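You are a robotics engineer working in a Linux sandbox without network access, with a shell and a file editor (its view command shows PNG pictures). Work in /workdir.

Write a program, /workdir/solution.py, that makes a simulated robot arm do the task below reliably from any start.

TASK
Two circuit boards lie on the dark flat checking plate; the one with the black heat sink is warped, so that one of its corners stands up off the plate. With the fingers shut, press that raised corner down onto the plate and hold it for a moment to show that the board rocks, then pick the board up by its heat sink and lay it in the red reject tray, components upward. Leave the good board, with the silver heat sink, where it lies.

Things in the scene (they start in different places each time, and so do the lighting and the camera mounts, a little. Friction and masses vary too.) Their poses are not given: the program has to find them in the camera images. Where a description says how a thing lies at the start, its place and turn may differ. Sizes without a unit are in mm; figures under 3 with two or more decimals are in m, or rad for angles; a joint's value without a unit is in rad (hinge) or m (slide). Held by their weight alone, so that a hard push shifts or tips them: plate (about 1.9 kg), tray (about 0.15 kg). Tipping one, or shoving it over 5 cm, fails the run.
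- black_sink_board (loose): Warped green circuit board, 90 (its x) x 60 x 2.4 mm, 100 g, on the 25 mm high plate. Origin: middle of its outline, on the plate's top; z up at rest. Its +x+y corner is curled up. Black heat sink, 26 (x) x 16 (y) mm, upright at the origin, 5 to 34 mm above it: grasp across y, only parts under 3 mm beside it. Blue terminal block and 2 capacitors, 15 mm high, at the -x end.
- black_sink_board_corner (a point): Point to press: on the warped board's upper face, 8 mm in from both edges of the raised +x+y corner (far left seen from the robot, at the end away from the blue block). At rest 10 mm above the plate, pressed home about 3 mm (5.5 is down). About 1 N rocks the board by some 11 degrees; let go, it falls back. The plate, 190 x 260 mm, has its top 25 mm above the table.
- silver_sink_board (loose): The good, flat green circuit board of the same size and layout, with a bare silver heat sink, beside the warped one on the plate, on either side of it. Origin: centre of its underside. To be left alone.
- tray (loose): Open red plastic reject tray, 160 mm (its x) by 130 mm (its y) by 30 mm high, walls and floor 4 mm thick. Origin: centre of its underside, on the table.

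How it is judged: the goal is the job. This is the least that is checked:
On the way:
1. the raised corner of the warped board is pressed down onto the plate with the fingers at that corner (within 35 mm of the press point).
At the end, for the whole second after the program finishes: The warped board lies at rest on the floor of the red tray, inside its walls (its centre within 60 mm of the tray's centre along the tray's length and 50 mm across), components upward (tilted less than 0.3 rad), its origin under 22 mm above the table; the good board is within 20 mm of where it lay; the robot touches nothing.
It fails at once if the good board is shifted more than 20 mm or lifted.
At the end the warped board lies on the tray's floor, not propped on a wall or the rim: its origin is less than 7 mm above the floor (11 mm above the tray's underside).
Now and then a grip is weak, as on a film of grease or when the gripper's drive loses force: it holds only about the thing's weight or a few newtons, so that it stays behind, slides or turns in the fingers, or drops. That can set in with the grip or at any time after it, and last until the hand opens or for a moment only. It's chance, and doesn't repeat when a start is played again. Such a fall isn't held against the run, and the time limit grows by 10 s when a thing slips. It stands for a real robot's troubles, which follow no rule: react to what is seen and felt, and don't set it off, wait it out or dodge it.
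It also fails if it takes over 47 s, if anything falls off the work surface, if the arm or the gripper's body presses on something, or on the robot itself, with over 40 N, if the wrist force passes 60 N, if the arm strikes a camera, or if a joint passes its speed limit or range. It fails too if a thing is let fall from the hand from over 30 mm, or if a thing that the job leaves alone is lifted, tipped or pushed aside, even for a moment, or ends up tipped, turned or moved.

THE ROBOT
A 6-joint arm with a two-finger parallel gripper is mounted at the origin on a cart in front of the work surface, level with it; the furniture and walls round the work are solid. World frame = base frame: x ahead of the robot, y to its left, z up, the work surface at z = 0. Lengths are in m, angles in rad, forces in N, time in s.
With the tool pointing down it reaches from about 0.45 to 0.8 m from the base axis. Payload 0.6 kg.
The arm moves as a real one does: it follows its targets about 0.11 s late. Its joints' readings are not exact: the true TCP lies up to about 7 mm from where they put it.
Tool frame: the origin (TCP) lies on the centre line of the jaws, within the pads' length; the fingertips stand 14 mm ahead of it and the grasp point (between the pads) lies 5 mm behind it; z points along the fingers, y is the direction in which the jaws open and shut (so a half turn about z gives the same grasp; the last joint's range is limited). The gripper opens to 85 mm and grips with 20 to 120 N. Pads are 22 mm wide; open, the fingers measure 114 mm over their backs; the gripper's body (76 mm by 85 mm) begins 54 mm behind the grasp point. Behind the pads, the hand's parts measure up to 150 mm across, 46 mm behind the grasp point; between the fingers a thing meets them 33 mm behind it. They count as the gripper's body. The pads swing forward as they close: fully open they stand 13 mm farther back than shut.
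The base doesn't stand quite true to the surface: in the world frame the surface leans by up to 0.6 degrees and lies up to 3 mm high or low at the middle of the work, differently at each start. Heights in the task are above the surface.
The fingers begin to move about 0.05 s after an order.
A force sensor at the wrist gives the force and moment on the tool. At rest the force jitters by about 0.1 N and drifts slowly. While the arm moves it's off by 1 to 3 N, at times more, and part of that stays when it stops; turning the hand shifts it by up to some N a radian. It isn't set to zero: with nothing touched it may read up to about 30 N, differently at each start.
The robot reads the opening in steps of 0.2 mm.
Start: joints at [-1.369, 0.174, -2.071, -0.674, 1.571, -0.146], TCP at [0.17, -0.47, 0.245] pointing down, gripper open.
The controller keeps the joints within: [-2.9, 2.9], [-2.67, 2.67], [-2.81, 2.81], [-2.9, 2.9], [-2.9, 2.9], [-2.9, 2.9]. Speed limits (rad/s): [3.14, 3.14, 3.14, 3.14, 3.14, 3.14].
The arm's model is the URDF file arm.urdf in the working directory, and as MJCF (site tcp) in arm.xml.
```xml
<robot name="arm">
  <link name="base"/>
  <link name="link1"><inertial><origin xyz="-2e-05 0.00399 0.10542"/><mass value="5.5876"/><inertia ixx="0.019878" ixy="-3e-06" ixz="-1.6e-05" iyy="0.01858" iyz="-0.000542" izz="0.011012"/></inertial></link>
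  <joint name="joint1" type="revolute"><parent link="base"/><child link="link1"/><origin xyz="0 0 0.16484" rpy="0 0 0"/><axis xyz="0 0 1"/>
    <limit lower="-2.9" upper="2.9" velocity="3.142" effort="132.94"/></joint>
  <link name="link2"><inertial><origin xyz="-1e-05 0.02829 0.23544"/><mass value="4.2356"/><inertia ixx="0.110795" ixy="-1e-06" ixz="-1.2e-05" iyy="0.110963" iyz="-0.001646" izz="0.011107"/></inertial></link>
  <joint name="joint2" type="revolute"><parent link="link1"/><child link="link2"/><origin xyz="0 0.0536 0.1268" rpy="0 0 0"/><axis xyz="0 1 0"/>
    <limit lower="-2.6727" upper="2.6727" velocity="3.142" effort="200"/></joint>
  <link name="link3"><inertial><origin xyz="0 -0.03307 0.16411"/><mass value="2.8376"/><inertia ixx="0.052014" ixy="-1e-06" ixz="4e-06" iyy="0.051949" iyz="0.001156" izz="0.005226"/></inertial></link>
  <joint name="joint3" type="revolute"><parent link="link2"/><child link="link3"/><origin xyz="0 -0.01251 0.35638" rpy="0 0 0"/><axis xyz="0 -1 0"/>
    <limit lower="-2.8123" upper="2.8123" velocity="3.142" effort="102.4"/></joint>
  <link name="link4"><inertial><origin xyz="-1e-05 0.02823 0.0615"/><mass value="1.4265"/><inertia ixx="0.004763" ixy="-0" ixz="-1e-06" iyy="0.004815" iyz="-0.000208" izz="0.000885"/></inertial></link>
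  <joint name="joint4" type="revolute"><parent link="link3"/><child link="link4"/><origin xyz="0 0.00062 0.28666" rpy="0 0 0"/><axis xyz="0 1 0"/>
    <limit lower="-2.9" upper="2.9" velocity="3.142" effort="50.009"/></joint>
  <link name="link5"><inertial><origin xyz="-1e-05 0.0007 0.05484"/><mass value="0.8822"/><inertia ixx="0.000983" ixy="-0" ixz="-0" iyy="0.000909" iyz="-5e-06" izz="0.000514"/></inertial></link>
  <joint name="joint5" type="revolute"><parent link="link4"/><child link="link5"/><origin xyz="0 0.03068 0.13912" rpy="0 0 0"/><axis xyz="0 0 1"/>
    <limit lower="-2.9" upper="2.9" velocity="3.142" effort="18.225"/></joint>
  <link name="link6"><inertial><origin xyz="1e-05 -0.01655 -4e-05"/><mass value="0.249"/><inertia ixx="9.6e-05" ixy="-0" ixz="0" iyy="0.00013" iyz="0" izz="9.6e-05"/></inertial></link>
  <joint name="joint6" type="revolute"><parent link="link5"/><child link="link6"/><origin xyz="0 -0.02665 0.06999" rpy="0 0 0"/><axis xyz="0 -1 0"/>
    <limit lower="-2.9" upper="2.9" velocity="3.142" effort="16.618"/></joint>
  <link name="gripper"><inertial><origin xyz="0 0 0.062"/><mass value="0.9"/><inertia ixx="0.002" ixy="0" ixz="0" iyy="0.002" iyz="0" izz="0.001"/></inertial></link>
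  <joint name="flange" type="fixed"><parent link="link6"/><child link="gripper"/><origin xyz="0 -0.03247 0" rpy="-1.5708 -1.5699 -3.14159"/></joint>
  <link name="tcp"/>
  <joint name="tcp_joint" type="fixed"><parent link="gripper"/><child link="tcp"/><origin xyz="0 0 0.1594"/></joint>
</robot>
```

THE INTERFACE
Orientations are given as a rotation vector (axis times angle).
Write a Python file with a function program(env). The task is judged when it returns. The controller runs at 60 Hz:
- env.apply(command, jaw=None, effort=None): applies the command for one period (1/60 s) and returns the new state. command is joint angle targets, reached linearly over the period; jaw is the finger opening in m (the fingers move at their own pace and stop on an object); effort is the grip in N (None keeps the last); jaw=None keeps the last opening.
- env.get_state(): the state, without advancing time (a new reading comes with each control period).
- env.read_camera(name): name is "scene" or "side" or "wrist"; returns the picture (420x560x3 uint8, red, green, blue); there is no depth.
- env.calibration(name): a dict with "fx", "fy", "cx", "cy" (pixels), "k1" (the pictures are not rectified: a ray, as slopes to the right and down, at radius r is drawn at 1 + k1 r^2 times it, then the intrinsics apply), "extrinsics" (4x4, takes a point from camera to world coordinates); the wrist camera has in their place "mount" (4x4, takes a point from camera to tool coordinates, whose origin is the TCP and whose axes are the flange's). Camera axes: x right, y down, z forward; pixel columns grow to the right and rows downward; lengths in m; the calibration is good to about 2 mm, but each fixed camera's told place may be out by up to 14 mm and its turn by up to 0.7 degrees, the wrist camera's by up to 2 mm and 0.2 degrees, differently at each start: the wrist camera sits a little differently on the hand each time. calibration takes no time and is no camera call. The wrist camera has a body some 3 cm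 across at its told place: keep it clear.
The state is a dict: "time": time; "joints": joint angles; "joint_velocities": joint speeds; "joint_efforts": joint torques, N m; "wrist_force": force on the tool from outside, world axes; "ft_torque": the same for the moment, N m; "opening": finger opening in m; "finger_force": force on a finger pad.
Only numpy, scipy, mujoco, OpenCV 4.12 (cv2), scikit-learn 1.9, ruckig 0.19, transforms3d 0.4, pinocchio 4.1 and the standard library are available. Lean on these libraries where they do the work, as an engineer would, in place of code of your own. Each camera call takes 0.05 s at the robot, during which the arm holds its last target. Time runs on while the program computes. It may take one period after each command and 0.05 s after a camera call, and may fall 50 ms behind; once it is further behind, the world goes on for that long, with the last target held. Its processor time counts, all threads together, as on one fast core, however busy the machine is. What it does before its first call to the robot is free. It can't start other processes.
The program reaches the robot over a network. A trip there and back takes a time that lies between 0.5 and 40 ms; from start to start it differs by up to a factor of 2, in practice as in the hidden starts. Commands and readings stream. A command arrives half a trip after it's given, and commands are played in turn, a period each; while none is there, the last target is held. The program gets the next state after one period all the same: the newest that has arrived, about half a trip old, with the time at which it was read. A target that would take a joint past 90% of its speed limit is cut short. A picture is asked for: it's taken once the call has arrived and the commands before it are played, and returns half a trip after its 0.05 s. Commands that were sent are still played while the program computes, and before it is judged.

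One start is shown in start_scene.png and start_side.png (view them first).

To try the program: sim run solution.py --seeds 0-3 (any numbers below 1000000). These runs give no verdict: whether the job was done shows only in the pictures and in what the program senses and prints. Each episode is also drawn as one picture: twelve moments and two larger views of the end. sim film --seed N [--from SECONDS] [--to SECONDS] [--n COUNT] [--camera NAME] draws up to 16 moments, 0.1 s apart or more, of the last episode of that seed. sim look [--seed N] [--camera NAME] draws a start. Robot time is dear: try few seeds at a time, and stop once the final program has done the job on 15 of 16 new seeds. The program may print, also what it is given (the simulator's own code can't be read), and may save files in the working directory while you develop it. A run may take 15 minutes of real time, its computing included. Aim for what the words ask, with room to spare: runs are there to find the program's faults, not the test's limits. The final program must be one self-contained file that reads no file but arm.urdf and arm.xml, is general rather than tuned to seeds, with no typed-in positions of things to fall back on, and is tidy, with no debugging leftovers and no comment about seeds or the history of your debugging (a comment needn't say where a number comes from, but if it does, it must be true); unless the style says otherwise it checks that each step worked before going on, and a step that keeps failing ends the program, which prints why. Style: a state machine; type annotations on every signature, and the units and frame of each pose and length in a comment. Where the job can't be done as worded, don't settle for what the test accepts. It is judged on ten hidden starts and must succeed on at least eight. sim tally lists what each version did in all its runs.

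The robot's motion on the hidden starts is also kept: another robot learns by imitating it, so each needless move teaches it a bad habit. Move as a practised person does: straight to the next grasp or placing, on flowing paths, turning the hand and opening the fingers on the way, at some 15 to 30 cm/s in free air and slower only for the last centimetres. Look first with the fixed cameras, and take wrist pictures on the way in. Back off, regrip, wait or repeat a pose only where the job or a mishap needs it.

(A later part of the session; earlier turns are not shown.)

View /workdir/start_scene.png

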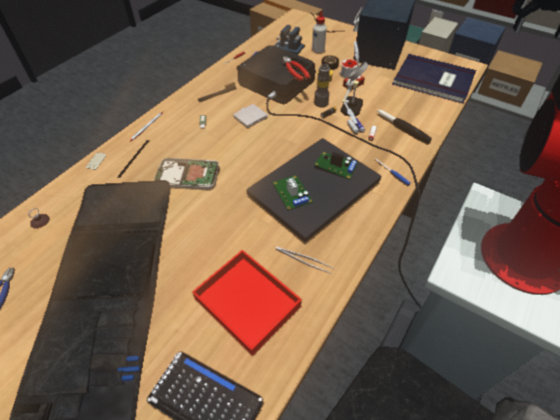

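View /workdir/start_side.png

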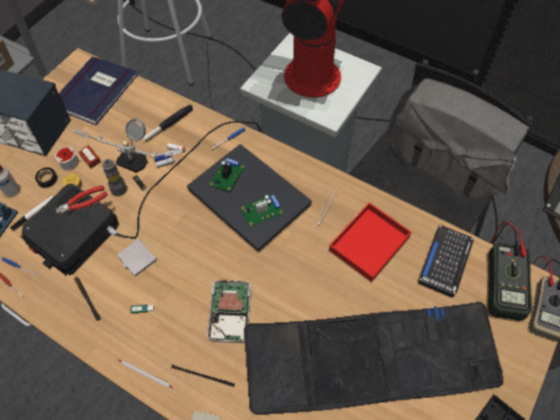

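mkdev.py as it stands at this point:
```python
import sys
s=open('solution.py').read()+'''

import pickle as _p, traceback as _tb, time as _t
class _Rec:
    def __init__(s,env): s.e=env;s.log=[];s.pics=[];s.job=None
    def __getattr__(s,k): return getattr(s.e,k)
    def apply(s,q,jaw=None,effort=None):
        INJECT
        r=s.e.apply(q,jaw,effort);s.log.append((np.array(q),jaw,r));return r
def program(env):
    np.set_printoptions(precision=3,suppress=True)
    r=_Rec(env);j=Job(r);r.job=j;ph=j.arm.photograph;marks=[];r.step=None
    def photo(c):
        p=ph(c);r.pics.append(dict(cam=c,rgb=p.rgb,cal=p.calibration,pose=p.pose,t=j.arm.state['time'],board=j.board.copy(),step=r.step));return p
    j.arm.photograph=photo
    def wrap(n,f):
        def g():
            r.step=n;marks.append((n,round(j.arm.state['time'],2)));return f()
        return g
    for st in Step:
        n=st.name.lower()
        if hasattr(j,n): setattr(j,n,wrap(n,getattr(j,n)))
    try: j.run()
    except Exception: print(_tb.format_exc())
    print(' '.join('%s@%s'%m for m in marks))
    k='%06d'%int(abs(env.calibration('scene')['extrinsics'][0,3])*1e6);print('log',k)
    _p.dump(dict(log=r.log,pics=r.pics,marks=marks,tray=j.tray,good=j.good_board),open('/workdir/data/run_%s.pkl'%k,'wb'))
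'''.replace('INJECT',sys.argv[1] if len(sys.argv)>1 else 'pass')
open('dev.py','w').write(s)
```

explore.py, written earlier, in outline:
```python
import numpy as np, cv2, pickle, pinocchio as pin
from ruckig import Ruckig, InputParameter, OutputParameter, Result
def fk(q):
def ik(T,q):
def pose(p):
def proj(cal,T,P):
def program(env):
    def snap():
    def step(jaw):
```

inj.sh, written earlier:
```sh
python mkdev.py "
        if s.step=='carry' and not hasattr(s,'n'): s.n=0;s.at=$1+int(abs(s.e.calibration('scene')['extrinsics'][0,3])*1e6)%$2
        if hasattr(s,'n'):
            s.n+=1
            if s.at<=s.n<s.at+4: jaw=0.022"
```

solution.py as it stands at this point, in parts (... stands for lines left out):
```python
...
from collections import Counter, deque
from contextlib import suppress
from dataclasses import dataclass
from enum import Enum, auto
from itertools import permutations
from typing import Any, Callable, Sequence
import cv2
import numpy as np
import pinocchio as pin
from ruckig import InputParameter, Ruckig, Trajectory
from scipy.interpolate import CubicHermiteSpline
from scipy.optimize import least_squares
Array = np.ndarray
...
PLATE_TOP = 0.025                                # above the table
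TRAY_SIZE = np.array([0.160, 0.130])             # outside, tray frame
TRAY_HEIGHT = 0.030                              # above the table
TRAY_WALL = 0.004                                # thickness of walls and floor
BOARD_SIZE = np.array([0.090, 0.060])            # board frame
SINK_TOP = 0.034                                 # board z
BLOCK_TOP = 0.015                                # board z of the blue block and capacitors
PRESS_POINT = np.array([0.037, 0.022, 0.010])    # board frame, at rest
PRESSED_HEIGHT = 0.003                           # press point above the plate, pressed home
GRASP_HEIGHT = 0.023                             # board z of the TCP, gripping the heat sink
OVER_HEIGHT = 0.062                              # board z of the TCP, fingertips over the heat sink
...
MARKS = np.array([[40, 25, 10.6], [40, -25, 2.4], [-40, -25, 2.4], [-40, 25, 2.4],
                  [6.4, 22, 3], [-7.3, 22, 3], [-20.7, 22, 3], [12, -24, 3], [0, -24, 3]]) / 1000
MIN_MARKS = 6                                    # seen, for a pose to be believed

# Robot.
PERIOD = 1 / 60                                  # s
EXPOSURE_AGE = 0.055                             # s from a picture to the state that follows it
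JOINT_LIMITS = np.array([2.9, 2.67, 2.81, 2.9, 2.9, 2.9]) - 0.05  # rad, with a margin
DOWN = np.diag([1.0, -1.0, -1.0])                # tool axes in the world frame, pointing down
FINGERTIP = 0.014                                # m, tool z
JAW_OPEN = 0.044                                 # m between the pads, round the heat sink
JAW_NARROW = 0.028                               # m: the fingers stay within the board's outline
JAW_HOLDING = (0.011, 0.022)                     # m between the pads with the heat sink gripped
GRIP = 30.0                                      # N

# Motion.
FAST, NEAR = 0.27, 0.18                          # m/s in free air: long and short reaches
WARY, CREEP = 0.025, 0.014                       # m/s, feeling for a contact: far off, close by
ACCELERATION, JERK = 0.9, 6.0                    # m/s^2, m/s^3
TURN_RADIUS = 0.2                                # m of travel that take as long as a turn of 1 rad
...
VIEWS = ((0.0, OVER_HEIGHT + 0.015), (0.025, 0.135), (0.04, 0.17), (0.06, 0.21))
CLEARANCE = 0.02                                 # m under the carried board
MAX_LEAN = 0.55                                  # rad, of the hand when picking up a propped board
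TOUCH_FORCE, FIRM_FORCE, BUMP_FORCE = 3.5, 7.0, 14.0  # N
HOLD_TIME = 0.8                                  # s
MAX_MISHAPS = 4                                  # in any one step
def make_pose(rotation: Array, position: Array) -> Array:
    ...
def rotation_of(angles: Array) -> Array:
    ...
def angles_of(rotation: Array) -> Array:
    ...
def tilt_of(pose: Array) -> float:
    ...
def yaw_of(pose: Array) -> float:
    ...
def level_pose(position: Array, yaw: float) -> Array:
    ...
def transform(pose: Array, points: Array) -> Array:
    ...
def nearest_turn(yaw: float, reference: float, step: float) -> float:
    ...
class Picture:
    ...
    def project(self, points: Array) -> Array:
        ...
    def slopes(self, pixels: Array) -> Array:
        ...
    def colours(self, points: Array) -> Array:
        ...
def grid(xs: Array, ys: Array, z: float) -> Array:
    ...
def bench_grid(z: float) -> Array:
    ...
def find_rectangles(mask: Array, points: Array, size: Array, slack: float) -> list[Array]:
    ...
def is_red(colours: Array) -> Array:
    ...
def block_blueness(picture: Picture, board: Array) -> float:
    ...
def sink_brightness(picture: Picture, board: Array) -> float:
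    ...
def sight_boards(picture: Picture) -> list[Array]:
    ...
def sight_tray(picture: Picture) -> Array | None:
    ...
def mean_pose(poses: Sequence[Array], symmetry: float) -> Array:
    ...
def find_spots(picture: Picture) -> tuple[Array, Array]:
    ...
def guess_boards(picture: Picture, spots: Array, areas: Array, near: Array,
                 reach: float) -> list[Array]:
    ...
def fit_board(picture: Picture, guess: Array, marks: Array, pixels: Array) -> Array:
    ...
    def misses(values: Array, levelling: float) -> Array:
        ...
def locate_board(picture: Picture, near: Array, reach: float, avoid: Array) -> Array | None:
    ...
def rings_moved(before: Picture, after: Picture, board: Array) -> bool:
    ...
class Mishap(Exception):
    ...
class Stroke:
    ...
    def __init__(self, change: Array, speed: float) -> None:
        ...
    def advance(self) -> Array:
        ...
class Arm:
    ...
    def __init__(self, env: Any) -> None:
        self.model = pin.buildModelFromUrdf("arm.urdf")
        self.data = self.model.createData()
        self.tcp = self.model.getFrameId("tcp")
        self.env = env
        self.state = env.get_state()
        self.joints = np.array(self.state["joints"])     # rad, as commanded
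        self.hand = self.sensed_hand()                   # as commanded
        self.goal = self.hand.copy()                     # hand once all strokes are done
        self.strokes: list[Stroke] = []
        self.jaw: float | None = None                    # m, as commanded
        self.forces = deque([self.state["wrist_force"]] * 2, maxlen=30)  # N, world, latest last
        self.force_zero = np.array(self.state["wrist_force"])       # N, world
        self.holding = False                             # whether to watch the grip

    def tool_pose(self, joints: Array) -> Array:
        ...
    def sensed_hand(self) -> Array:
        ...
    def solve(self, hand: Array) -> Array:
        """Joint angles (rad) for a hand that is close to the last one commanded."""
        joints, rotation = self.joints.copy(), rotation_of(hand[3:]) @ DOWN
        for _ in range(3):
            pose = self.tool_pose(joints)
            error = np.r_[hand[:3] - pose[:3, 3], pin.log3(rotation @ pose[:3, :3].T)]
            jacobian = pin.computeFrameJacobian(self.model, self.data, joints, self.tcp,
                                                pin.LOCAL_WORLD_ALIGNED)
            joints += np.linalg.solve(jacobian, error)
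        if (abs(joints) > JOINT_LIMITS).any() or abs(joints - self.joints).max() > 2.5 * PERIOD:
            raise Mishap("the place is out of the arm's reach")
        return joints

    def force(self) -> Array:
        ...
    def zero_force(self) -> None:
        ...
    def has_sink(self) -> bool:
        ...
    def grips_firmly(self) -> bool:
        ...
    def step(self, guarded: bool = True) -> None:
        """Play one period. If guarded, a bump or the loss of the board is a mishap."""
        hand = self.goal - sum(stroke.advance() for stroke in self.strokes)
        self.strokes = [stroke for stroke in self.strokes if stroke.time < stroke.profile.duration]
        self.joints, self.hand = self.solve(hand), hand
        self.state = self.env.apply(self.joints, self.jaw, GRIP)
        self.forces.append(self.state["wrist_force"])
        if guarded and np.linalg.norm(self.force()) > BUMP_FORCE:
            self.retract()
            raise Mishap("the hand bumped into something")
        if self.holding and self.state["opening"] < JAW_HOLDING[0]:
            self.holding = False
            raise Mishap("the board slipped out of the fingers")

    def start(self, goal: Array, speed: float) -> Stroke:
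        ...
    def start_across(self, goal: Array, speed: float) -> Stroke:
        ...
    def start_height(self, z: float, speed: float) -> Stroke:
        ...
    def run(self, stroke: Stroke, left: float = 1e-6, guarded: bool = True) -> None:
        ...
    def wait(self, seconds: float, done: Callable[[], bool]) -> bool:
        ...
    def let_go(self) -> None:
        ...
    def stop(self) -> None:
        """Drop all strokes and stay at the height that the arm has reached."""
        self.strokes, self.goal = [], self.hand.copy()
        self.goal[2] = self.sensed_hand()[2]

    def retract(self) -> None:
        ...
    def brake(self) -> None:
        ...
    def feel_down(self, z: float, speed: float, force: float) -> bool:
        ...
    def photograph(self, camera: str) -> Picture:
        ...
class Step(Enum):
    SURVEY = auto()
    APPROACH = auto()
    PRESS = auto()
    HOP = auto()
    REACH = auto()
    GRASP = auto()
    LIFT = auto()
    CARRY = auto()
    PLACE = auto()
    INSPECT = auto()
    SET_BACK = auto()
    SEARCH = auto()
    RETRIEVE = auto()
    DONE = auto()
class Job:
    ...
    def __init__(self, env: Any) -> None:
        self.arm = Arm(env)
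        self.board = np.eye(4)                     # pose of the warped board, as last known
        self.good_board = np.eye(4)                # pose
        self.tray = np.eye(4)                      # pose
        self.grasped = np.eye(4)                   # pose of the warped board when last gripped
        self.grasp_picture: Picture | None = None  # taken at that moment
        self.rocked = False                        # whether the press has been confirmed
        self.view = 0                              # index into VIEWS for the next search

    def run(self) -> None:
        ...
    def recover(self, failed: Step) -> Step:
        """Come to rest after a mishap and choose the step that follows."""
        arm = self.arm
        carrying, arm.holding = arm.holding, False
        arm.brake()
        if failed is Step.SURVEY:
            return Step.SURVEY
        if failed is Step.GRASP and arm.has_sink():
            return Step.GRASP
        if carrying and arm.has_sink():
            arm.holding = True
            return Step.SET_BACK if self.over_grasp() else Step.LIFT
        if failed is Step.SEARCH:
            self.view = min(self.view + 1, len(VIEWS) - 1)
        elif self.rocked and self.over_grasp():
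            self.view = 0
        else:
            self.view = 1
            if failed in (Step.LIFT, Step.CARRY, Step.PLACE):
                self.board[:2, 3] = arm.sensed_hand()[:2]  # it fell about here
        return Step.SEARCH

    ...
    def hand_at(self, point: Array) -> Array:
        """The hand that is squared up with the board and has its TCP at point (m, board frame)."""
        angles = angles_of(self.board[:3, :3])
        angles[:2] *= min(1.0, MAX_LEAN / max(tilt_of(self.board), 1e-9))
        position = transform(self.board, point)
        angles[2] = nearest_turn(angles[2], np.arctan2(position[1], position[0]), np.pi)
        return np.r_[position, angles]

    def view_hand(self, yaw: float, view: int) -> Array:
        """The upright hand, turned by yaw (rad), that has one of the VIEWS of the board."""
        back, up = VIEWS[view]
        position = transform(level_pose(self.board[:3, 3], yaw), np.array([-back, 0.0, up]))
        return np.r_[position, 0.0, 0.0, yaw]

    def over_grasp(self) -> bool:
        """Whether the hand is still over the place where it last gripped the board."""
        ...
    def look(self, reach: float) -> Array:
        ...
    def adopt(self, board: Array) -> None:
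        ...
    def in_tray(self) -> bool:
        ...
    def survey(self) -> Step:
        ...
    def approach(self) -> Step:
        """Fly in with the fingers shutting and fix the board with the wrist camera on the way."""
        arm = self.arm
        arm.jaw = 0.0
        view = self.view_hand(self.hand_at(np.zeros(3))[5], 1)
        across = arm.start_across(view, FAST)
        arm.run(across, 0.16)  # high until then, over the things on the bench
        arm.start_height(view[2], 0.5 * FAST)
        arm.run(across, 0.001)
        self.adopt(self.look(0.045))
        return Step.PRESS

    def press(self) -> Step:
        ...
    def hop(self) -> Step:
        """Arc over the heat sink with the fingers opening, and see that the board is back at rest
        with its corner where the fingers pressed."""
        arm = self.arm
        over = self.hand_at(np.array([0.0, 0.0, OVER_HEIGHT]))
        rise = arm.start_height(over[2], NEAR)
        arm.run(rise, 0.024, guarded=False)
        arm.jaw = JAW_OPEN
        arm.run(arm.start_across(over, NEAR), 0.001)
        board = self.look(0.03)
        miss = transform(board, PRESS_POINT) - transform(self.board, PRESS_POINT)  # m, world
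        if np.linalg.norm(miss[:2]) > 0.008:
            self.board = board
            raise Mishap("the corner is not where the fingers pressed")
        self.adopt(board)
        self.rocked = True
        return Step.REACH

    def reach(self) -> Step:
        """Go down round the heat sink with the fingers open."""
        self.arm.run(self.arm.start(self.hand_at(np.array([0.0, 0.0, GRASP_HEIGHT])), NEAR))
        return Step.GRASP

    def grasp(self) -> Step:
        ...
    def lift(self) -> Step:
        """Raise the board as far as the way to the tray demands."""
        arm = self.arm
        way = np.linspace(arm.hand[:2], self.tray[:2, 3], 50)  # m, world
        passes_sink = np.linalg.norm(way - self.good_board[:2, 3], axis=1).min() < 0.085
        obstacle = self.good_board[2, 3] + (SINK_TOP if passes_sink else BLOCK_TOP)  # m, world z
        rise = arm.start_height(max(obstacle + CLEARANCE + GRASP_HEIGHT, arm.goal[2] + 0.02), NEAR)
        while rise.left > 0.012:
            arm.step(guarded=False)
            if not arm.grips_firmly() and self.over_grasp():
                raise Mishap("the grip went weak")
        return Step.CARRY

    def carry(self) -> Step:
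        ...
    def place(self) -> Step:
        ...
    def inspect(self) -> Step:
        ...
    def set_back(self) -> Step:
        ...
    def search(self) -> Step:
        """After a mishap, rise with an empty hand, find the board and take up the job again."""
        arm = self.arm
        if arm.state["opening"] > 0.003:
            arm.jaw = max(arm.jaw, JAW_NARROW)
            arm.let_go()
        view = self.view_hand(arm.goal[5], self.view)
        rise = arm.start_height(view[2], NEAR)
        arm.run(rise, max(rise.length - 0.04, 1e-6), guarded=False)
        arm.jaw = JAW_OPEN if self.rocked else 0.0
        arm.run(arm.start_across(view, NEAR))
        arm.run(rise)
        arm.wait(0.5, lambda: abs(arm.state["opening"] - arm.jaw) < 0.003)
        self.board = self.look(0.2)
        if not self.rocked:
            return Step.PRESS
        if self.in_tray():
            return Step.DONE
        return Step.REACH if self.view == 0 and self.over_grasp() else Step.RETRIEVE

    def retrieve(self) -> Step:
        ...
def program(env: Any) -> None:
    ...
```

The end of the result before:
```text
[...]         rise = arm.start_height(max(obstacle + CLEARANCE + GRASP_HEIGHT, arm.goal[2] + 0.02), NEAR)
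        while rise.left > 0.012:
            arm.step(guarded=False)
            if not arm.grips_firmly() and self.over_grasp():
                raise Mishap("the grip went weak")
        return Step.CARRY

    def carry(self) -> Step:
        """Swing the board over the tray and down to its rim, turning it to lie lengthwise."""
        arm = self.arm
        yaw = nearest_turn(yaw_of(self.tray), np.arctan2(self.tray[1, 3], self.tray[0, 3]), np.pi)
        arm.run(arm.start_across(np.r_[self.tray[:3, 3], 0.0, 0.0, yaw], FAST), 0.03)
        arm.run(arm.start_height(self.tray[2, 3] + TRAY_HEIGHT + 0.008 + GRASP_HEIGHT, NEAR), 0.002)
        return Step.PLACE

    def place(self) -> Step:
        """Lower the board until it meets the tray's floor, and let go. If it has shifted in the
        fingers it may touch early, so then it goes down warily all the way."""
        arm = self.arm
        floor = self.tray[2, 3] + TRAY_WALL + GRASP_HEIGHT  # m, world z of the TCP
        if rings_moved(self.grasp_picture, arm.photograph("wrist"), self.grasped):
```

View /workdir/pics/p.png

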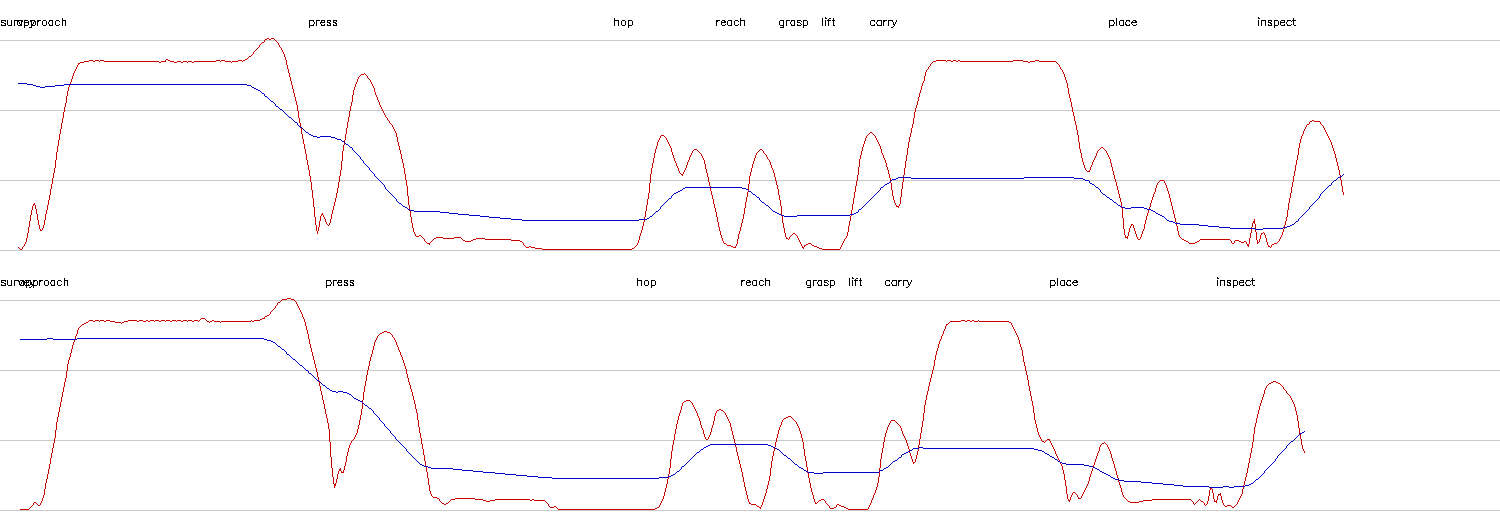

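```bash
cd /workdir; python - <<'E'
s=open('solution.py').read()
def rep(a,b):
    global s
    assert s.count(a)==1,a
    s=s.replace(a,b)
rep('''            raise Mishap("the place is out of the arm's reach")''','''            self.strokes, self.goal = [], self.hand.copy()
            raise Mishap("the place is out of the arm's reach")''')
rep('"""Play one period. If guarded, a bump or the loss of the board is a mishap."""','"""Play one period. Losing the board is a mishap; if guarded, so is a bump."""')
rep('''        self.forces = deque([self.state["wrist_force"]] * 2, maxlen=30)  # N, world, latest last
        self.force_zero = np.array(self.state["wrist_force"])       # N, world
''','''        self.force_zero = np.array(self.state["wrist_force"])  # N, world
        self.forces = deque([self.force_zero] * 2, maxlen=30)  # N, world, latest last
''')
rep("self.view = 0                              # index into VIEWS for the next search","self.view = 1                              # index into VIEWS for the next look")
rep('''        arm.brake()
        if failed is Step.SURVEY:
            return Step.SURVEY
''','''        with suppress(Mishap):  # at the end of its reach the arm has stopped anyway
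            arm.brake()
        if failed is Step.SURVEY:
            return failed
        if failed in (Step.APPROACH, Step.SEARCH):
            self.view = min(self.view + 1, len(VIEWS) - 1)
            return failed
''')
rep('''        if failed is Step.GRASP and arm.has_sink():
            return Step.GRASP
''','''        if failed is Step.GRASP and arm.has_sink():
            return failed
''')
rep('''        if failed is Step.SEARCH:
            self.view = min(self.view + 1, len(VIEWS) - 1)
        elif self.rocked''','''        if self.rocked''')
rep('''    def view_hand(self, yaw: float, view: int) -> Array:
        """The upright hand, turned by yaw (rad), that has one of the VIEWS of the board."""
        back, up = VIEWS[view]''','''    def view_hand(self, yaw: float) -> Array:
        """The upright hand, turned by yaw (rad), that has the chosen view of the board."""
        back, up = VIEWS[self.view]''')
rep("self.view_hand(self.hand_at(np.zeros(3))[5], 1)","self.view_hand(self.hand_at(np.zeros(3))[5])")
rep("self.view_hand(arm.goal[5], self.view)","self.view_hand(arm.goal[5])")
rep('''        arm.start_height(view[2], 0.5 * FAST)
        arm.run(across, 0.001)
        self.adopt(self.look(0.045))''','''        arm.zero_force()
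        descent = arm.start_height(view[2], 0.5 * FAST)
        arm.run(across, 0.001)
        arm.run(descent, 0.01)
        self.adopt(self.look(0.055))''')
rep("arm.run(arm.start_across(over, NEAR), 0.001)","arm.run(arm.start_across(over, NEAR), 0.003)")
rep('''        """Go down round the heat sink with the fingers open."""
''','''        """Go down round the heat sink, narrowing the fingers to keep clear of the good board."""
        self.arm.jaw = JAW_READY
''')
rep('''JAW_OPEN = 0.044                                 # m between the pads, round the heat sink
''','''JAW_OPEN = 0.044                                 # m between the pads: the camera sees the board
JAW_READY = 0.034                                # m, going down round the heat sink
''')
rep("while rise.left > 0.012:","while rise.left > 0.018:")
rep('''        return Step.REACH if self.view == 0 and self.over_grasp() else Step.RETRIEVE
''','''        beneath = np.linalg.norm(self.board[:2, 3] - arm.hand[:2]) < 0.008
        stayed = self.view == 0 and beneath and tilt_of(self.board) < 0.1
        return Step.REACH if stayed else Step.RETRIEVE
''')
rep('''        arm.run(rise)
''','''        arm.run(rise)
        arm.zero_force()
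''')
open('solution.py','w').write(s)
E
python mkdev.py; sim run dev.py --seeds 100-107 | grep -v -e drawn -e printed
```

```text
seed 100: ran (13.77 s, 0.15 s of it while the program computed)
  peaks (forces smoothed over 0.04 s; joint_speed as a share of its limit): {'wrist_N': 14.08, 'joint_speed': 0.23}
    Done: the warped board was rocked and lies in the reject tray.
    survey@0.0 approach@0.16 press@2.73 hop@5.91 reach@6.79 grasp@7.42 lift@7.75 carry@8.15 place@10.07 inspect@11.57
    log 175440
seed 101: ran (14.26 s)
  peaks (forces smoothed over 0.04 s; joint_speed as a share of its limit): {'wrist_N': 15.27, 'joint_speed': 0.28}
    Done: the warped board was rocked and lies in the reject tray.
    survey@0.0 approach@0.16 press@2.8 hop@6.0 reach@6.91 grasp@7.51 lift@7.83 carry@8.23 place@10.32 inspect@12.03
    log 160011
seed 102: ran (12.77 s)
  peaks (forces smoothed over 0.04 s; joint_speed as a share of its limit): {'wrist_N': 15.43, 'joint_speed': 0.29}
    Done: the warped board was rocked and lies in the reject tray.
    survey@0.0 approach@0.15 press@3.07 hop@5.78 reach@6.67 grasp@7.28 lift@7.59 carry@7.88 place@9.21 inspect@10.57
    log 153073
seed 103: ran (13.17 s)
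  peaks (forces smoothed over 0.04 s; joint_speed as a share of its limit): {'wrist_N': 12.83, 'joint_speed': 0.25}
    Done: the warped board was rocked and lies in the reject tray.
    survey@0.0 approach@0.14 press@3.33 hop@6.08 reach@6.96 grasp@7.56 lift@7.86 carry@8.14 place@9.51 inspect@10.98
    log 141244
seed 104: ran (13.01 s)
  peaks (forces smoothed over 0.04 s; joint_speed as a share of its limit): {'wrist_N': 13.31, 'joint_speed': 0.3}
    Done: the warped board was rocked and lies in the reject tray.
    survey@0.0 approach@0.15 press@2.86 hop@5.76 reach@6.66 grasp@7.26 lift@7.55 carry@7.83 place@9.48 inspect@10.82
    log 161962
seed 105: ran (13.11 s, 0.05 s of it while the program computed)
  peaks (forces smoothed over 0.04 s; joint_speed as a share of its limit): {'wrist_N': 15.31, 'joint_speed': 0.28}
    Done: the warped board was rocked and lies in the reject tray.
    survey@0.0 approach@0.16 press@2.89 hop@5.79 reach@6.7 grasp@7.3 lift@7.6 carry@7.88 place@9.42 inspect@10.9
    log 165233
seed 106: ran (13.35 s)
  peaks (forces smoothed over 0.04 s; joint_speed as a share of its limit): {'wrist_N': 11.2, 'joint_speed': 0.24}
    9.8 s, PLACE: the board has shifted in the fingers
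    Done: the warped board was rocked and lies in the reject tray.
    survey@0.0 approach@0.15 press@2.9 hop@5.63 reach@6.52 grasp@7.1 lift@7.39 carry@7.79 place@9.68 inspect@11.19
    log 174668
seed 107: ran (13.54 s)
  peaks (forces smoothed over 0.04 s; joint_speed as a share of its limit): {'wrist_N': 12.7, 'joint_speed': 0.26}
    Done: the warped board was rocked and lies in the reject tray.
    survey@0.0 approach@0.16 press@2.61 hop@5.72 reach@6.63 grasp@7.23 lift@7.55 carry@7.95 place@9.8 inspect@11.34
    log 167679
8 run
```

```bash
cd /workdir; cat > pr.py <<'E'
import pickle,glob,numpy as np
from explore import fk
for f in sorted(glob.glob('data/run_*')):
    d=pickle.load(open(f,'rb'));m=dict(d['marks'][::-1])
    if 'hop' not in m: continue
    L=[s for q,j,s in d['log'] if m['press']+.5<s['time']<=m['hop']];z=np.array([fk(s['joints'])[2,3] for s in L])*1e3;ff=np.array([s['finger_force'] for s in L]);F=np.array([s['wrist_force'][2] for s in L])
    i=np.argmax(ff>.04);b=[p for p in d['pics'] if p['step']=='grasp'][0]['board'];t=np.array([s['time'] for s in L])
    print(f[-10:-4],'travel %.1f mm'%(z[i]-z[-1]),'tip above plate %.1f'%(z[-1]-14-b[2,3]*1e3),'hold %.1f N'%(np.median(F[-25:])-np.median(F[max(i-15,0):i+1])),'v at touch %.0f'%((z[i-1]-z[i+1])*30),'held %.2f s'%((z<z[-1]+.5).sum()/60))
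E
python pr.py; sh inj.sh 1 6; sim run dev.py --seeds 30-31 | grep -v -e drawn -e printed;  sh inj.sh 15 75; sim run dev.py --seeds 32-35 | grep -v -e drawn -e printed
```

```text
137325 travel 8.9 mm tip above plate 1.0 hold 4.0 N v at touch 16 held 1.20 s
140543 travel 8.6 mm tip above plate 1.6 hold 10.0 N v at touch 14 held 0.83 s
141244 travel 8.5 mm tip above plate 2.5 hold 6.3 N v at touch 16 held 0.87 s
142929 travel 8.5 mm tip above plate 2.9 hold 6.5 N v at touch 16 held 0.87 s
151089 travel 8.4 mm tip above plate 2.6 hold 6.3 N v at touch 15 held 0.85 s
151901 travel 8.6 mm tip above plate 1.3 hold 10.5 N v at touch 15 held 0.85 s
153073 travel 8.6 mm tip above plate 4.1 hold 6.1 N v at touch 16 held 0.85 s
157936 travel 8.6 mm tip above plate 1.6 hold 10.5 N v at touch 15 held 0.85 s
159970 travel 8.3 mm tip above plate 2.1 hold 6.1 N v at touch 16 held 0.87 s
160011 travel 8.2 mm tip above plate 1.3 hold 3.5 N v at touch 15 held 1.17 s
161962 travel 8.4 mm tip above plate 1.3 hold 6.1 N v at touch 14 held 0.85 s
164313 travel 8.1 mm tip above plate 1.0 hold 8.6 N v at touch 14 held 1.23 s
165233 travel 8.0 mm tip above plate 1.4 hold 5.3 N v at touch 14 held 0.85 s
167679 travel 8.3 mm tip above plate 2.7 hold 8.5 N v at touch 15 held 1.15 s
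170090 travel 8.2 mm tip above plate 0.8 hold 6.2 N v at touch 14 held 1.15 s
170604 travel 8.2 mm tip above plate 2.8 hold 8.2 N v at touch 16 held 0.85 s
174459 travel 8.6 mm tip above plate 3.1 hold 10.6 N v at touch 15 held 0.87 s
174668 travel 8.6 mm tip above plate 2.0 hold 5.7 N v at touch 16 held 0.85 s
175440 travel 8.4 mm tip above plate 1.3 hold 9.1 N v at touch 16 held 1.20 s
184395 travel 8.3 mm tip above plate 0.2 hold 10.9 N v at touch 15 held 0.85 s
seed 30: ran (17.54 s, 0.09 s of it while the program computed)
  peaks (forces smoothed over 0.04 s; joint_speed as a share of its limit): {'wrist_N': 17.31, 'joint_speed': 0.28}
    8.1 s, CARRY: the board slipped out of the fingers
    Done: the warped board was rocked and lies in the reject tray.
    survey@0.0 approach@0.17 press@2.83 hop@5.62 reach@6.51 grasp@7.11 lift@7.43 carry@7.83 search@8.23 retrieve@9.28 grasp@11.25 lift@11.54 carry@11.93 place@13.86 inspect@15.33
    log 154195
seed 31: ran (17.3 s)
  peaks (forces smoothed over 0.04 s; joint_speed as a share of its limit): {'wrist_N': 9.33, 'joint_speed': 0.26}
    8.5 s, CARRY: the board slipped out of the fingers
    Done: the warped board was rocked and lies in the reject tray.
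    survey@0.0 approach@0.15 press@3.06 hop@6.12 reach@7.01 grasp@7.61 lift@7.92 carry@8.21 search@8.64 retrieve@9.62 grasp@11.61 lift@11.88 carry@12.14 place@13.64 inspect@15.1
    log 138597
2 run
seed 32: ran (12.07 s, 0.17 s of it while the program computed)
  peaks (forces smoothed over 0.04 s; joint_speed as a share of its limit): {'wrist_N': 11.07, 'joint_speed': 0.27}
    9.6 s, CARRY: the board slipped out of the fingers
    Done: the warped board was rocked and lies in the reject tray.
    survey@0.0 approach@0.14 press@2.81 hop@5.91 reach@6.79 grasp@7.44 lift@7.74 carry@8.14 search@9.74
    log 164535
seed 33: ran (11.67 s)
  peaks (forces smoothed over 0.04 s; joint_speed as a share of its limit): {'wrist_N': 14.44, 'joint_speed': 0.26}
    9.2 s, CARRY: the board slipped out of the fingers
    Done: the warped board was rocked and lies in the reject tray.
    survey@0.0 approach@0.14 press@2.92 hop@5.72 reach@6.61 grasp@7.21 lift@7.53 carry@7.81 search@9.34
    log 147130
seed 34: ran (11.76 s)
  peaks (forces smoothed over 0.04 s; joint_speed as a share of its limit): {'wrist_N': 16.58, 'joint_speed': 0.27}
    9.3 s, CARRY: the board slipped out of the fingers
    Done: the warped board was rocked and lies in the reject tray.
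    survey@0.0 approach@0.17 press@2.69 hop@5.58 reach@6.48 grasp@7.08 lift@7.41 carry@7.81 search@9.43
    log 180435
seed 35: ran (17.07 s)
  peaks (forces smoothed over 0.04 s; joint_speed as a share of its limit): {'wrist_N': 15.87, 'joint_speed': 0.3}
    8.4 s, CARRY: the board slipped out of the fingers
    Done: the warped board was rocked and lies in the reject tray.
    survey@0.0 approach@0.15 press@2.48 hop@5.31 reach@6.19 grasp@6.79 lift@7.11 carry@7.51 search@8.57 retrieve@9.66 grasp@11.86 lift@12.12 carry@12.45 place@13.65 inspect@14.88
    log 150252
4 run
```

```bash
cd /workdir; python - <<'E'
import ast,re
s=open('solution.py').read();t=ast.parse(s)
for n in ast.walk(t):
    if isinstance(n,ast.FunctionDef):
        if n.returns is None or any(a.annotation is None and a.arg!='self' for a in n.args.args): print('unannotated',n.name)
        if len(re.findall(r'\b'+n.name+r'\b',s))<2 and n.name.upper() not in s: print('unused',n.name)
for c in set(re.findall(r'\b[A-Z][A-Z_]{3,}\b',s)):
    if len(re.findall(r'\b'+c+r'\b',s))<2: print('once',c)
print([l for l in s.splitlines() if len(l)>100 or 'seed' in l.lower()])
E
sed -n '/def place/,$p' solution.py; md5sum solution.py; sim run solution.py --seeds 200-207 | grep -v printed
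```

```text
unused program
once LOCAL_WORLD_ALIGNED
once MORPH_CLOSE
once MORPH_TOPHAT
once INTER_LINEAR
[]
    def place(self) -> Step:
        """Lower the board until it meets the tray's floor, and let go. If it has shifted in the
        fingers it may touch early, so then it goes down warily all the way."""
        arm = self.arm
        floor = self.tray[2, 3] + TRAY_WALL + GRASP_HEIGHT  # m, world z of the TCP
        if rings_moved(self.grasp_picture, arm.photograph("wrist"), self.grasped):
            print(f"{arm.state['time']:.1f} s, PLACE: the board has shifted in the fingers")
            felt = arm.feel_down(floor - 0.018, WARY, FIRM_FORCE)
        else:
            arm.run(arm.start_height(floor + 0.009, NEAR), 0.002)
            felt = arm.feel_down(floor - 0.018, CREEP, TOUCH_FORCE)
        if not felt:
            raise Mishap("the tray's floor was not felt")
        arm.let_go()
        self.board = level_pose(self.tray[:3, 3] + [0, 0, TRAY_WALL], self.arm.hand[5])
        return Step.INSPECT

    def inspect(self) -> Step:
        """Rise from the tray and see that the board lies flat in it."""
        self.arm.run(self.arm.start_height(self.tray[2, 3] + 0.11, NEAR), guarded=False)
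        self.board = self.look(0.1)
        if not self.in_tray():
            raise Mishap("the board does not lie flat in the tray")
        return Step.DONE

    def set_back(self) -> Step:
        """Put a weakly gripped board back down where it was picked up, to grip it anew."""
        arm = self.arm
        grasp = self.hand_at(np.array([0.0, 0.0, GRASP_HEIGHT]))
        arm.feel_down(grasp[2], WARY, FIRM_FORCE)
        arm.let_go()
        arm.run(arm.start(grasp, NEAR))
        return Step.GRASP

    def search(self) -> Step:
        """After a mishap, rise with an empty hand, find the board and take up the job again."""
        arm = self.arm
        if arm.state["opening"] > 0.003:
            arm.jaw = max(arm.jaw, JAW_NARROW)
            arm.let_go()
        view = self.view_hand(arm.goal[5])
        rise = arm.start_height(view[2], NEAR)
        arm.run(rise, max(rise.length - 0.04, 1e-6), guarded=False)
        arm.jaw = JAW_OPEN if self.rocked else 0.0
        arm.run(arm.start_across(view, NEAR))
        arm.run(rise)
        arm.zero_force()
        arm.wait(0.5, lambda: abs(arm.state["opening"] - arm.jaw) < 0.003)
        self.board = self.look(0.2)
        if not self.rocked:
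            return Step.PRESS
        if self.in_tray():
            return Step.DONE
        beneath = np.linalg.norm(self.board[:2, 3] - arm.hand[:2]) < 0.008
        stayed = self.view == 0 and beneath and tilt_of(self.board) < 0.1
        return Step.REACH if stayed else Step.RETRIEVE

    def retrieve(self) -> Step:
        """Square up with a fallen board, look again from close by, and go down round its heat
        sink slowly with the fingers narrow, as it may lie against a wall."""
        arm = self.arm
        arm.run(arm.start(self.hand_at(np.array([0.0, 0.0, OVER_HEIGHT + 0.02])), NEAR))
        with suppress(Mishap):  # the search's pose serves if the fingers hide too many marks
            self.board = self.look(0.02)
        arm.jaw = JAW_NARROW
        arm.run(arm.start(self.hand_at(np.array([0.0, 0.0, OVER_HEIGHT - 0.008])), NEAR), 0.002)
        arm.run(arm.start(self.hand_at(np.array([0.0, 0.0, GRASP_HEIGHT + 0.002])), 2 * WARY))
        return Step.GRASP


def program(env: Any) -> None:
    """Do the job on the given robot."""
    Job(env).run()
0e89c581fd38cb6e1905ef248839dd0d  solution.py
seed 200: ran (13.5 s, 0.07 s of it while the program computed)
  peaks (forces smoothed over 0.04 s; joint_speed as a share of its limit): {'wrist_N': 14.29, 'joint_speed': 0.27}
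    Done: the warped board was rocked and lies in the reject tray.
seed 201: ran (13.31 s)
  peaks (forces smoothed over 0.04 s; joint_speed as a share of its limit): {'wrist_N': 16.51, 'joint_speed': 0.27}
    Done: the warped board was rocked and lies in the reject tray.
seed 202: ran (13.54 s)
  peaks (forces smoothed over 0.04 s; joint_speed as a share of its limit): {'wrist_N': 16.75, 'joint_speed': 0.27}
    Done: the warped board was rocked and lies in the reject tray.
seed 203: ran (13.16 s, 0.09 s of it while the program computed)
  peaks (forces smoothed over 0.04 s; joint_speed as a share of its limit): {'wrist_N': 13.11, 'joint_speed': 0.24}
    Done: the warped board was rocked and lies in the reject tray.
seed 204: ran (13.23 s)
  peaks (forces smoothed over 0.04 s; joint_speed as a share of its limit): {'wrist_N': 13.64, 'joint_speed': 0.26}
    Done: the warped board was rocked and lies in the reject tray.
seed 205: ran (13.45 s, 0.07 s of it while the program computed)
  peaks (forces smoothed over 0.04 s; joint_speed as a share of its limit): {'wrist_N': 15.87, 'joint_speed': 0.27}
    Done: the warped board was rocked and lies in the reject tray.
seed 206: ran (15.3 s)
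  peaks (forces smoothed over 0.04 s; joint_speed as a share of its limit): {'wrist_N': 11.0, 'joint_speed': 0.28}
    8.2 s, LIFT: the grip went weak
    Done: the warped board was rocked and lies in the reject tray.
seed 207: ran (13.4 s)
  peaks (forces smoothed over 0.04 s; joint_speed as a share of its limit): {'wrist_N': 9.3, 'joint_speed': 0.24}
    Done: the warped board was rocked and lies in the reject tray.
seed 200 drawn, picture: /workdir/pics/film_70_200.png
seed 201 drawn, picture: /workdir/pics/film_70_201.png
seed 202 drawn, picture: /workdir/pics/film_70_202.png
seed 203 drawn, picture: /workdir/pics/film_70_203.png
seed 204 drawn, picture: /workdir/pics/film_70_204.png
seed 205 drawn, picture: /workdir/pics/film_70_205.png
seed 206 drawn, picture: /workdir/pics/film_70_206.png
seed 207 drawn, picture: /workdir/pics/film_70_207.png
8 run
```

```bash
cd /workdir; sim run solution.py --seeds 208-215 | grep -v -e printed -e drawn; python - <<'E'
import cv2,glob,numpy as np
ims=[]
for s in range(200,216):
    im=cv2.imread(sorted(glob.glob(f'pics/film_*_{s}.png'))[-1])
    a=cv2.resize(im[675:,:600],(300,225),interpolation=cv2.INTER_AREA)
    first=cv2.resize(im[50:200,80:230],(225,225),interpolation=cv2.INTER_CUBIC);last=cv2.resize(im[500:650,980:1130],(225,225),interpolation=cv2.INTER_CUBIC)
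    t=np.hstack([first,last,a]);cv2.putText(t,str(s),(3,215),0,.6,(0,255,255),2);ims.append(t)
ims+= [ims[0]*0]*2
cv2.imwrite('pics/final.png',np.vstack([np.hstack(ims[i:i+3]) for i in range(0,18,3)]))
E
sim tally
```

View /workdir/pics/final.png

```text
seed 208: ran (13.82 s)
  peaks (forces smoothed over 0.04 s; joint_speed as a share of its limit): {'wrist_N': 9.02, 'joint_speed': 0.22}
    Done: the warped board was rocked and lies in the reject tray.
seed 209: ran (13.88 s)
  peaks (forces smoothed over 0.04 s; joint_speed as a share of its limit): {'wrist_N': 11.37, 'joint_speed': 0.27}
    Done: the warped board was rocked and lies in the reject tray.
seed 210: ran (13.3 s, 0.07 s of it while the program computed)
  peaks (forces smoothed over 0.04 s; joint_speed as a share of its limit): {'wrist_N': 15.85, 'joint_speed': 0.26}
    Done: the warped board was rocked and lies in the reject tray.
seed 211: ran (12.82 s, 0.07 s of it while the program computed)
  peaks (forces smoothed over 0.04 s; joint_speed as a share of its limit): {'wrist_N': 16.19, 'joint_speed': 0.3}
    Done: the warped board was rocked and lies in the reject tray.
seed 212: ran (13.97 s, 0.12 s of it while the program computed)
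  peaks (forces smoothed over 0.04 s; joint_speed as a share of its limit): {'wrist_N': 12.46, 'joint_speed': 0.3}
    Done: the warped board was rocked and lies in the reject tray.
seed 213: ran (13.07 s)
  peaks (forces smoothed over 0.04 s; joint_speed as a share of its limit): {'wrist_N': 15.47, 'joint_speed': 0.35}
    Done: the warped board was rocked and lies in the reject tray.
seed 214: ran (13.87 s)
  peaks (forces smoothed over 0.04 s; joint_speed as a share of its limit): {'wrist_N': 15.15, 'joint_speed': 0.23}
    Done: the warped board was rocked and lies in the reject tray.
seed 215: ran (13.51 s, 0.05 s of it while the program computed)
  peaks (forces smoothed over 0.04 s; joint_speed as a share of its limit): {'wrist_N': 18.45, 'joint_speed': 0.28}
    Done: the warped board was rocked and lies in the reject tray.
8 run
version 1, grab.py: 2 runs, on seeds 0-1; peak wrist force 0 N, highest fall 0 mm, largest shift of a thing to be left alone 0 mm
version 2, grab.py: 24 runs, on seeds 0-23; peak wrist force 0 N, highest fall 0 mm, largest shift of a thing to be left alone 0 mm
version 3, explore.py: 4 runs, on seeds 0-3; peak wrist force 2 N, highest fall 0 mm, largest shift of a thing to be left alone 0 mm
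version 4, dev.py: 3 runs, on seeds 0-2; peak wrist force 18 N, highest fall 0 mm, largest shift of a thing to be left alone 0 mm
version 5, dev.py: 6 runs, on seeds 3-8; peak wrist force 17 N, highest fall 0 mm, largest shift of a thing to be left alone 0 mm
version 6, dev.py: 6 runs, on seeds 10-15; peak wrist force 34 N, highest fall 35 mm, largest shift of a thing to be left alone 0 mm
version 7, dev.py: 3 runs, on seeds 12-14; peak wrist force 16 N, highest fall 35 mm, largest shift of a thing to be left alone 0 mm
version 8, dev.py: 8 runs, on seeds 100-107; peak wrist force 15 N, highest fall 1 mm, largest shift of a thing to be left alone 0 mm
version 9, dev.py: 2 runs, on seeds 30-31; peak wrist force 17 N, highest fall 23 mm, largest shift of a thing to be left alone 0 mm
version 10, dev.py: 4 runs, on seeds 32-35; peak wrist force 17 N, highest fall 34 mm, largest shift of a thing to be left alone 0 mm
version 11, solution.py as it stands: 16 runs, on seeds 200-215; peak wrist force 18 N, highest fall 0 mm, largest shift of a thing to be left alone 0 mm
```

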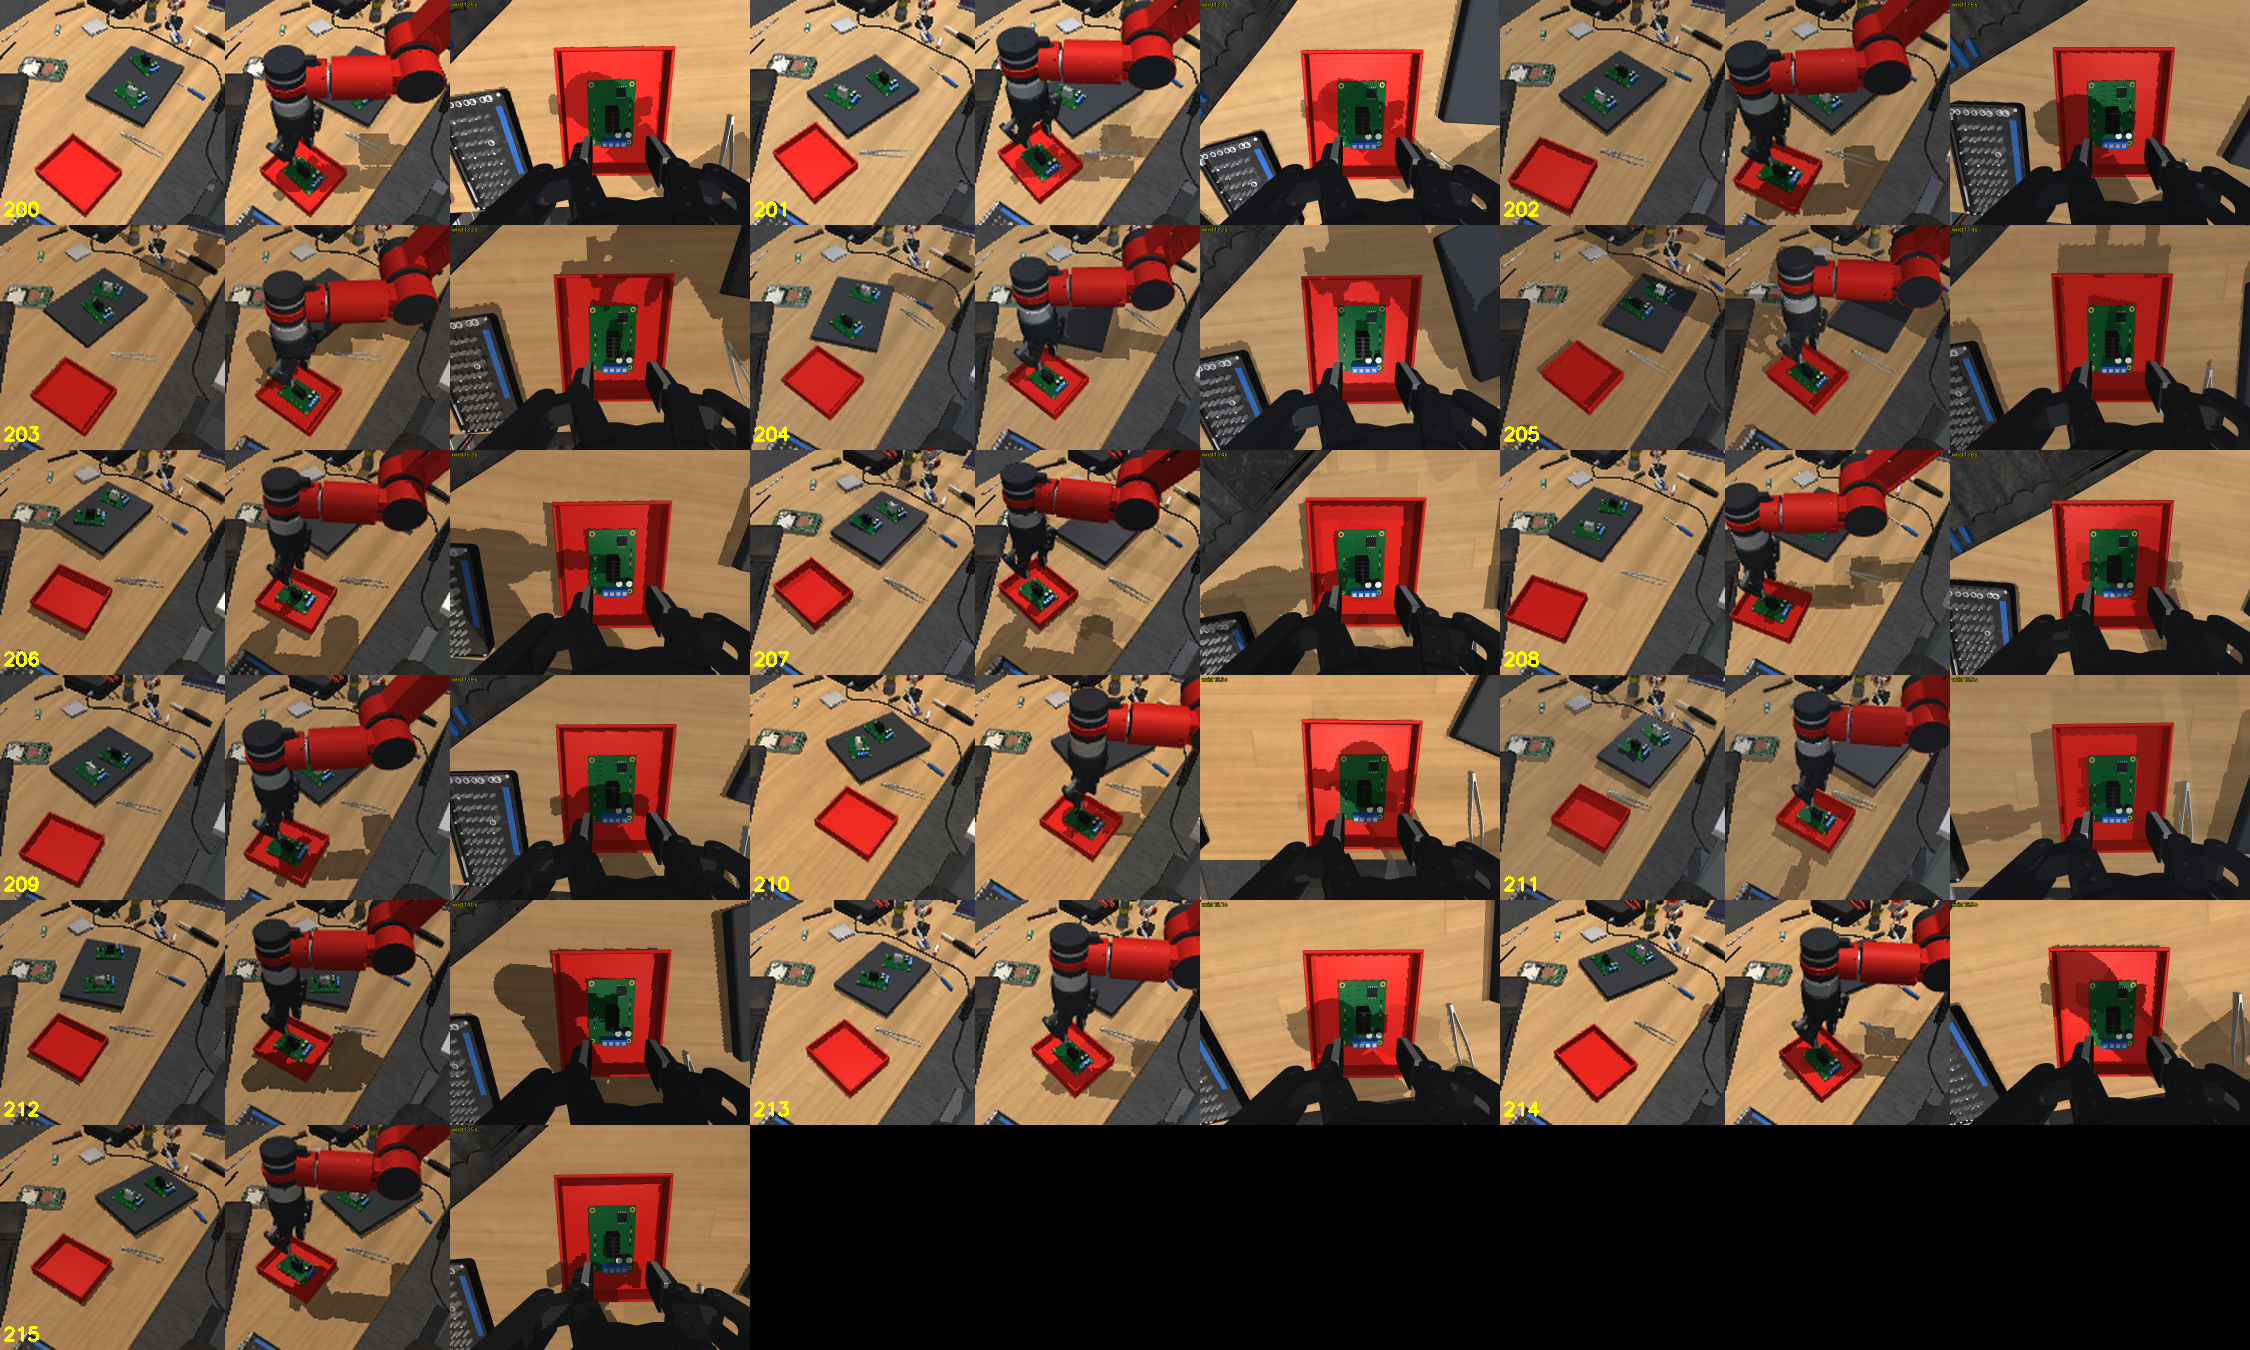

